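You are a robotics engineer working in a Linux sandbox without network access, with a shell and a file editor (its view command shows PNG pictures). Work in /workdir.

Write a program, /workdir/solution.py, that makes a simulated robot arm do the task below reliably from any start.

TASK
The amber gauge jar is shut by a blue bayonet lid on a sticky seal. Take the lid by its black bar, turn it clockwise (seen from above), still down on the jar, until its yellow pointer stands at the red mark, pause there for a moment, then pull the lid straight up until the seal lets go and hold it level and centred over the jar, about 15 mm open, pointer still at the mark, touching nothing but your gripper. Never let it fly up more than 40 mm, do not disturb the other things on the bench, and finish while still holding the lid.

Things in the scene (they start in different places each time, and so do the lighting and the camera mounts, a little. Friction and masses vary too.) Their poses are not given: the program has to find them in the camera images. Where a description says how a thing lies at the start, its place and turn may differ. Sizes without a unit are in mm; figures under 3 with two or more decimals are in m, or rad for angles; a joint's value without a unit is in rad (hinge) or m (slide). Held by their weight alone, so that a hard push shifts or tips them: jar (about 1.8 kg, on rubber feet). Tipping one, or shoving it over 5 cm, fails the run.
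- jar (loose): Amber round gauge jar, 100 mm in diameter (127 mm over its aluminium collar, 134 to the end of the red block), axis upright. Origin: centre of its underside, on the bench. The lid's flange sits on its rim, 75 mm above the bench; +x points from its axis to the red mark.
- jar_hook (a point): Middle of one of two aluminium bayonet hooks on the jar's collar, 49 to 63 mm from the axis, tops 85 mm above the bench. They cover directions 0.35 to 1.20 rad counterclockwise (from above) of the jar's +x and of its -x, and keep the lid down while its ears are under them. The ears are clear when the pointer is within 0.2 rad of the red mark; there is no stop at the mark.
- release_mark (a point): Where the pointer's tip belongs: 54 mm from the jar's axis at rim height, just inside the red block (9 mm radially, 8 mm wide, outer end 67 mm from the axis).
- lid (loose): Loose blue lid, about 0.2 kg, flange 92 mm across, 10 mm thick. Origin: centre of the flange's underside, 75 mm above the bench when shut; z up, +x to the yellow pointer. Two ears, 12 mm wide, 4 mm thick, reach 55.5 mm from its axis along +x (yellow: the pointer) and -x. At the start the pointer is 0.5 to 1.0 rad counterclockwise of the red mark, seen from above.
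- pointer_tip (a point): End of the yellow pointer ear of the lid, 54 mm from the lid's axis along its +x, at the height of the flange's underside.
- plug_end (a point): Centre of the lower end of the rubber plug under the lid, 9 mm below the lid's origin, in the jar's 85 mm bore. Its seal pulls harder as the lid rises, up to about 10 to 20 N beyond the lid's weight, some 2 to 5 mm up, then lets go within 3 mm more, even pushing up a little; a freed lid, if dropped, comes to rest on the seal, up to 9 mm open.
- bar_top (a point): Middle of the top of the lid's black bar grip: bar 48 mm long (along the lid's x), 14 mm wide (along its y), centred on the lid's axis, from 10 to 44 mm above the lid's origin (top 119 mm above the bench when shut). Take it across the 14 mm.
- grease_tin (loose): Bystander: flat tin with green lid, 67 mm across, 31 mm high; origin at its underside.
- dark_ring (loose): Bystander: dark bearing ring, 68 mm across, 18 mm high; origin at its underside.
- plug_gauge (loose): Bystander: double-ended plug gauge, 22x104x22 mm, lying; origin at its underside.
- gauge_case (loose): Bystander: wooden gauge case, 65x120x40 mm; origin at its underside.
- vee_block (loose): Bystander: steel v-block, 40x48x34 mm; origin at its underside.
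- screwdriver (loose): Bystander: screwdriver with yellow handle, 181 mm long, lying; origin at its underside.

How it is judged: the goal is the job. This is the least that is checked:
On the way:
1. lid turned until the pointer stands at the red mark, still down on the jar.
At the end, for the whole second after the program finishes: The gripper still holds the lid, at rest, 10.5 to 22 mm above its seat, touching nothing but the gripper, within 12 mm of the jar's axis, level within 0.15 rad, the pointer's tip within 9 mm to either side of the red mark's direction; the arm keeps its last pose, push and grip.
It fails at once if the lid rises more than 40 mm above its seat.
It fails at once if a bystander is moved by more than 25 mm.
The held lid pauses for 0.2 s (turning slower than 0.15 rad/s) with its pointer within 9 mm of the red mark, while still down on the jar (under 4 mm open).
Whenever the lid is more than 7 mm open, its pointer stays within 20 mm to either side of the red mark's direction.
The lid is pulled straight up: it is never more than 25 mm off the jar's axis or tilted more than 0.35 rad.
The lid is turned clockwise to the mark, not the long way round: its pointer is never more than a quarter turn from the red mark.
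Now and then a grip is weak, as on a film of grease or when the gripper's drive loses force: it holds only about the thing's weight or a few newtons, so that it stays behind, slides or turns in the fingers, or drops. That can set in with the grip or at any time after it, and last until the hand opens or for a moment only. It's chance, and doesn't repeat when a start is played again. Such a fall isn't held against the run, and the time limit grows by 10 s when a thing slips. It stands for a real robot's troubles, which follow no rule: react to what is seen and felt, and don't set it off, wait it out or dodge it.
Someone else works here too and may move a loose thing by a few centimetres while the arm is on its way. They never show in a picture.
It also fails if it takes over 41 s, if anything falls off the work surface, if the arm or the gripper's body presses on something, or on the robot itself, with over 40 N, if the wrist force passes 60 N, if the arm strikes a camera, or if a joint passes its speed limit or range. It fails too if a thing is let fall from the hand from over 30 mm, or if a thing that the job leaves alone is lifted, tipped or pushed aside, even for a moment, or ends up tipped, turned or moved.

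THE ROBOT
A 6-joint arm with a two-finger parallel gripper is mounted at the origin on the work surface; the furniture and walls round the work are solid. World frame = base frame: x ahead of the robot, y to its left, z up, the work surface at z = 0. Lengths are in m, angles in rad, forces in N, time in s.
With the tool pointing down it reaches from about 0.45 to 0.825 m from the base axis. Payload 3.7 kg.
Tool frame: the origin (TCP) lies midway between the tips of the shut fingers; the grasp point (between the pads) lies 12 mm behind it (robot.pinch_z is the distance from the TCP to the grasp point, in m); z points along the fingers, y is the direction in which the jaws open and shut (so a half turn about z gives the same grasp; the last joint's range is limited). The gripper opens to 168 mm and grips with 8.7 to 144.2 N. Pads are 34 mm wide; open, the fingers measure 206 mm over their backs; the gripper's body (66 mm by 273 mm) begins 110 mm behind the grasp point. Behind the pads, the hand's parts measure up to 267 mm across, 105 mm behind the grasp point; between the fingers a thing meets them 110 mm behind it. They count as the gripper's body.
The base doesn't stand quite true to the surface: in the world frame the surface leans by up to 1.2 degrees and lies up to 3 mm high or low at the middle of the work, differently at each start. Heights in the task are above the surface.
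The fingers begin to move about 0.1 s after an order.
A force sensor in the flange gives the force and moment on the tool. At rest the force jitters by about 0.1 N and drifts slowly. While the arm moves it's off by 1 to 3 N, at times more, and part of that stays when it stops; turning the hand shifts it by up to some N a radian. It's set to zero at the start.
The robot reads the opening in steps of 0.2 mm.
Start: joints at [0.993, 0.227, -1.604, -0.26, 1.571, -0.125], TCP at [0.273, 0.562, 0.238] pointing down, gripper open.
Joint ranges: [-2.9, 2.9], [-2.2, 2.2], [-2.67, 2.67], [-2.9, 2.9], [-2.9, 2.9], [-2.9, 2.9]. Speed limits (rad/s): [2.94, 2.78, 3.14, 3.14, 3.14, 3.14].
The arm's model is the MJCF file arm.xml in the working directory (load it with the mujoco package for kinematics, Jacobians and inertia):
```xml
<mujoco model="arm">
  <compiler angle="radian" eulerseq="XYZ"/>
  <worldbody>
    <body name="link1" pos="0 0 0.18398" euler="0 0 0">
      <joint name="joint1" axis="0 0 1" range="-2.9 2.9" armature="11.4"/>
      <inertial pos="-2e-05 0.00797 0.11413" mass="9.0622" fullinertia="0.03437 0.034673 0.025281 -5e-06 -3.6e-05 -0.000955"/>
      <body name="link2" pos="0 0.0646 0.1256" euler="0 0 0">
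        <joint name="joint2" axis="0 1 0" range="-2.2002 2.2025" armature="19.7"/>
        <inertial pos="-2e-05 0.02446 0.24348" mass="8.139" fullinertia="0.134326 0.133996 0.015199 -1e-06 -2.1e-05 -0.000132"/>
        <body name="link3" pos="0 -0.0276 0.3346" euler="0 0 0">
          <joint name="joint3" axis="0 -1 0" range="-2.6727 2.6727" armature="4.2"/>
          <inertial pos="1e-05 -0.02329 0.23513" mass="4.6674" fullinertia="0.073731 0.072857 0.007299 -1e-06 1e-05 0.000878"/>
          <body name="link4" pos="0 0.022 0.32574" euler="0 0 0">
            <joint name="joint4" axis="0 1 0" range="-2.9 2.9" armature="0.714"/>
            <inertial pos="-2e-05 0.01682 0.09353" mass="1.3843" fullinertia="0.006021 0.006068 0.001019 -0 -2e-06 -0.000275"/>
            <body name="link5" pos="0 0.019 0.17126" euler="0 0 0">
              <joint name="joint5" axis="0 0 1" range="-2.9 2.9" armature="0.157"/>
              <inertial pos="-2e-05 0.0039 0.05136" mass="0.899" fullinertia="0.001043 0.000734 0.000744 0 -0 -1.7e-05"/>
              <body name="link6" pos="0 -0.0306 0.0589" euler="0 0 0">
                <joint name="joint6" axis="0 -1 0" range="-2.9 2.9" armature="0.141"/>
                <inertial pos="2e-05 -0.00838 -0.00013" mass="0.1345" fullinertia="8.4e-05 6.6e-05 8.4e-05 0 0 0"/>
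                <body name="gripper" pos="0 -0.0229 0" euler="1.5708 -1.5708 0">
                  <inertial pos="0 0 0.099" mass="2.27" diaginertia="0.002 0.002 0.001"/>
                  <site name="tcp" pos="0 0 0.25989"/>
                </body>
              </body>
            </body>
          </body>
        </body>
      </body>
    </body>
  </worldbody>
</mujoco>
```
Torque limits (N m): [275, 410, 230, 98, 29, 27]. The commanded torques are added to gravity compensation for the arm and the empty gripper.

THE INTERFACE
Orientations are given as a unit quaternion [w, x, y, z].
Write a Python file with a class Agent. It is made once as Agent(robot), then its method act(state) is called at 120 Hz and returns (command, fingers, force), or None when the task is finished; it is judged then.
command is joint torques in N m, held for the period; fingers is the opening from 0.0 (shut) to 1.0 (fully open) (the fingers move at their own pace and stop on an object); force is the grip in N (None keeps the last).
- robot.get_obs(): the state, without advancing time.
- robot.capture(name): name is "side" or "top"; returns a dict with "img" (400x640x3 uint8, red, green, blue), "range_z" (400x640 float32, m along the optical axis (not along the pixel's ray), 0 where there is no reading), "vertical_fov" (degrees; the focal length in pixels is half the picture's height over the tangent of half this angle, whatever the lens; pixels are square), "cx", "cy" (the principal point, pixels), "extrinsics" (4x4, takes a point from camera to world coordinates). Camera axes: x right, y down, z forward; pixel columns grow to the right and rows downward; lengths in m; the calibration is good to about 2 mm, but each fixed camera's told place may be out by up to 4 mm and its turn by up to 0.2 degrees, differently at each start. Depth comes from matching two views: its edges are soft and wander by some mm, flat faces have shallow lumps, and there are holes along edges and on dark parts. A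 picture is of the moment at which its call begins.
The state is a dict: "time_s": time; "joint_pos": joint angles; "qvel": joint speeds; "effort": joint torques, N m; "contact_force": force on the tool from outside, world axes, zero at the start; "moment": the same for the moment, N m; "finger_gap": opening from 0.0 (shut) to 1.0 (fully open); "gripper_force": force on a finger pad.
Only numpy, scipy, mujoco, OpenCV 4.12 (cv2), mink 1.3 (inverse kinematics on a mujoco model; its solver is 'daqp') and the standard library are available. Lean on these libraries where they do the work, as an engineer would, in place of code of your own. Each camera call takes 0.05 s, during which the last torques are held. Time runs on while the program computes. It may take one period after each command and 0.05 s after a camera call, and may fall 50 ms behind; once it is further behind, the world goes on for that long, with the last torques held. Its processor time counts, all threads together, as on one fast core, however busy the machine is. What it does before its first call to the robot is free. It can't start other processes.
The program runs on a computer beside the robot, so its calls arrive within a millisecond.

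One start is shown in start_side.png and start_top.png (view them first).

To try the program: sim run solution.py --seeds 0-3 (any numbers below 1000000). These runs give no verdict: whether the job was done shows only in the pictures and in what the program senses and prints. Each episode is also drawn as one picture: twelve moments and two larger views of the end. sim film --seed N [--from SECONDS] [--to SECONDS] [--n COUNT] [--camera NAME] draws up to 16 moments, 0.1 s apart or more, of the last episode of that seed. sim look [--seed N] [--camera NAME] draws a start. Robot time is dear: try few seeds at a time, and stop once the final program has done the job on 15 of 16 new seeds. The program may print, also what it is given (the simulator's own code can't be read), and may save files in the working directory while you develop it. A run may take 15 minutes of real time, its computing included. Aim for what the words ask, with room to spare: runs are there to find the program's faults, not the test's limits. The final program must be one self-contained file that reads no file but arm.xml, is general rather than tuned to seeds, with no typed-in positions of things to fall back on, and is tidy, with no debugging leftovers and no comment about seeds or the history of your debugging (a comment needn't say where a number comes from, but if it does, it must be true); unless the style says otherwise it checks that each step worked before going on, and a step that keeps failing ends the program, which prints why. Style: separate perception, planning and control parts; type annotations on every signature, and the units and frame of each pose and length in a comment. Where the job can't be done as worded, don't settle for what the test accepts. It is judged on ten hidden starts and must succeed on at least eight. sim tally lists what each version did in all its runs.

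View /workdir/start_side.png

View /workdir/start_top.png

```bash
cd /workdir; ls -la; cat arm.xml; sim --help; sim run --help; sim film --help; sim look --help; nproc; python -V
```

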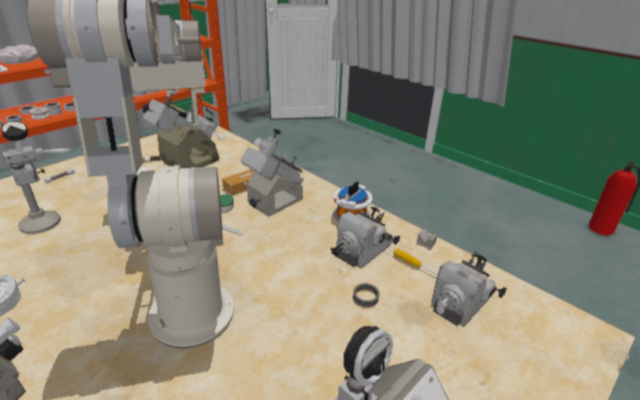

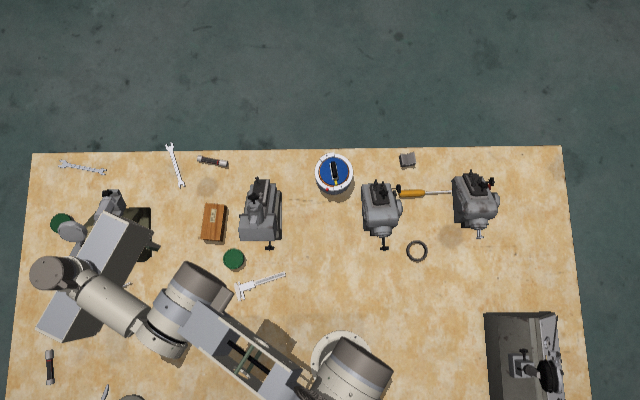

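```text
total 672
drwxr-xr-x  3 agent agent   4096 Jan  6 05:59 .
drwxr-xr-x 23 root  root    4096 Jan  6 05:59 ..
-rw-r--r--  1 agent agent   2089 Jan  1  1970 arm.xml
drwxr-xr-x  2 agent agent   4096 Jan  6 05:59 pics
-rw-r--r--  1 agent agent 283597 Jan  1  1970 start_side.png
-rw-r--r--  1 agent agent 384511 Jan  1  1970 start_top.png
<mujoco model="arm">
  <compiler angle="radian" eulerseq="XYZ"/>
  <worldbody>
    <body name="link1" pos="0 0 0.18398" euler="0 0 0">
      <joint name="joint1" axis="0 0 1" range="-2.9 2.9" armature="11.4"/>
      <inertial pos="-2e-05 0.00797 0.11413" mass="9.0622" fullinertia="0.03437 0.034673 0.025281 -5e-06 -3.6e-05 -0.000955"/>
      <body name="link2" pos="0 0.0646 0.1256" euler="0 0 0">
        <joint name="joint2" axis="0 1 0" range="-2.2002 2.2025" armature="19.7"/>
        <inertial pos="-2e-05 0.02446 0.24348" mass="8.139" fullinertia="0.134326 0.133996 0.015199 -1e-06 -2.1e-05 -0.000132"/>
        <body name="link3" pos="0 -0.0276 0.3346" euler="0 0 0">
          <joint name="joint3" axis="0 -1 0" range="-2.6727 2.6727" armature="4.2"/>
          <inertial pos="1e-05 -0.02329 0.23513" mass="4.6674" fullinertia="0.073731 0.072857 0.007299 -1e-06 1e-05 0.000878"/>
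          <body name="link4" pos="0 0.022 0.32574" euler="0 0 0">
            <joint name="joint4" axis="0 1 0" range="-2.9 2.9" armature="0.714"/>
            <inertial pos="-2e-05 0.01682 0.09353" mass="1.3843" fullinertia="0.006021 0.006068 0.001019 -0 -2e-06 -0.000275"/>
            <body name="link5" pos="0 0.019 0.17126" euler="0 0 0">
              <joint name="joint5" axis="0 0 1" range="-2.9 2.9" armature="0.157"/>
              <inertial pos="-2e-05 0.0039 0.05136" mass="0.899" fullinertia="0.001043 0.000734 0.000744 0 -0 -1.7e-05"/>
              <body name="link6" pos="0 -0.0306 0.0589" euler="0 0 0">
                <joint name="joint6" axis="0 -1 0" range="-2.9 2.9" armature="0.141"/>
                <inertial pos="2e-05 -0.00838 -0.00013" mass="0.1345" fullinertia="8.4e-05 6.6e-05 8.4e-05 0 0 0"/>
                <body name="gripper" pos="0 -0.0229 0" euler="1.5708 -1.5708 0">
                  <inertial pos="0 0 0.099" mass="2.27" diaginertia="0.002 0.002 0.001"/>
                  <site name="tcp" pos="0 0 0.25989"/>
                </body>
              </body>
            </body>
          </body>
        </body>
      </body>
    </body>
  </worldbody>
</mujoco>usage: sim [-h] {run,look,film,tally} ...

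positional arguments:
  {run,look,film,tally}

options:
  -h, --help            show this help message and exit
usage: sim run [-h] [--seeds SEEDS] [--film] program

positional arguments:
  program

options:
  -h, --help     show this help message and exit
  --seeds SEEDS
  --film
usage: sim film [-h] [--seed SEED] [--from START] [--to STOP] [--n N]
                [--camera CAMERA]

options:
  -h, --help       show this help message and exit
  --seed SEED
  --from START
  --to STOP
  --n N
  --camera CAMERA
usage: sim look [-h] [--seed SEED] [--camera CAMERA]

options:
  -h, --help       show this help message and exit
  --seed SEED
  --camera CAMERA
4
Python 3.13.15
```

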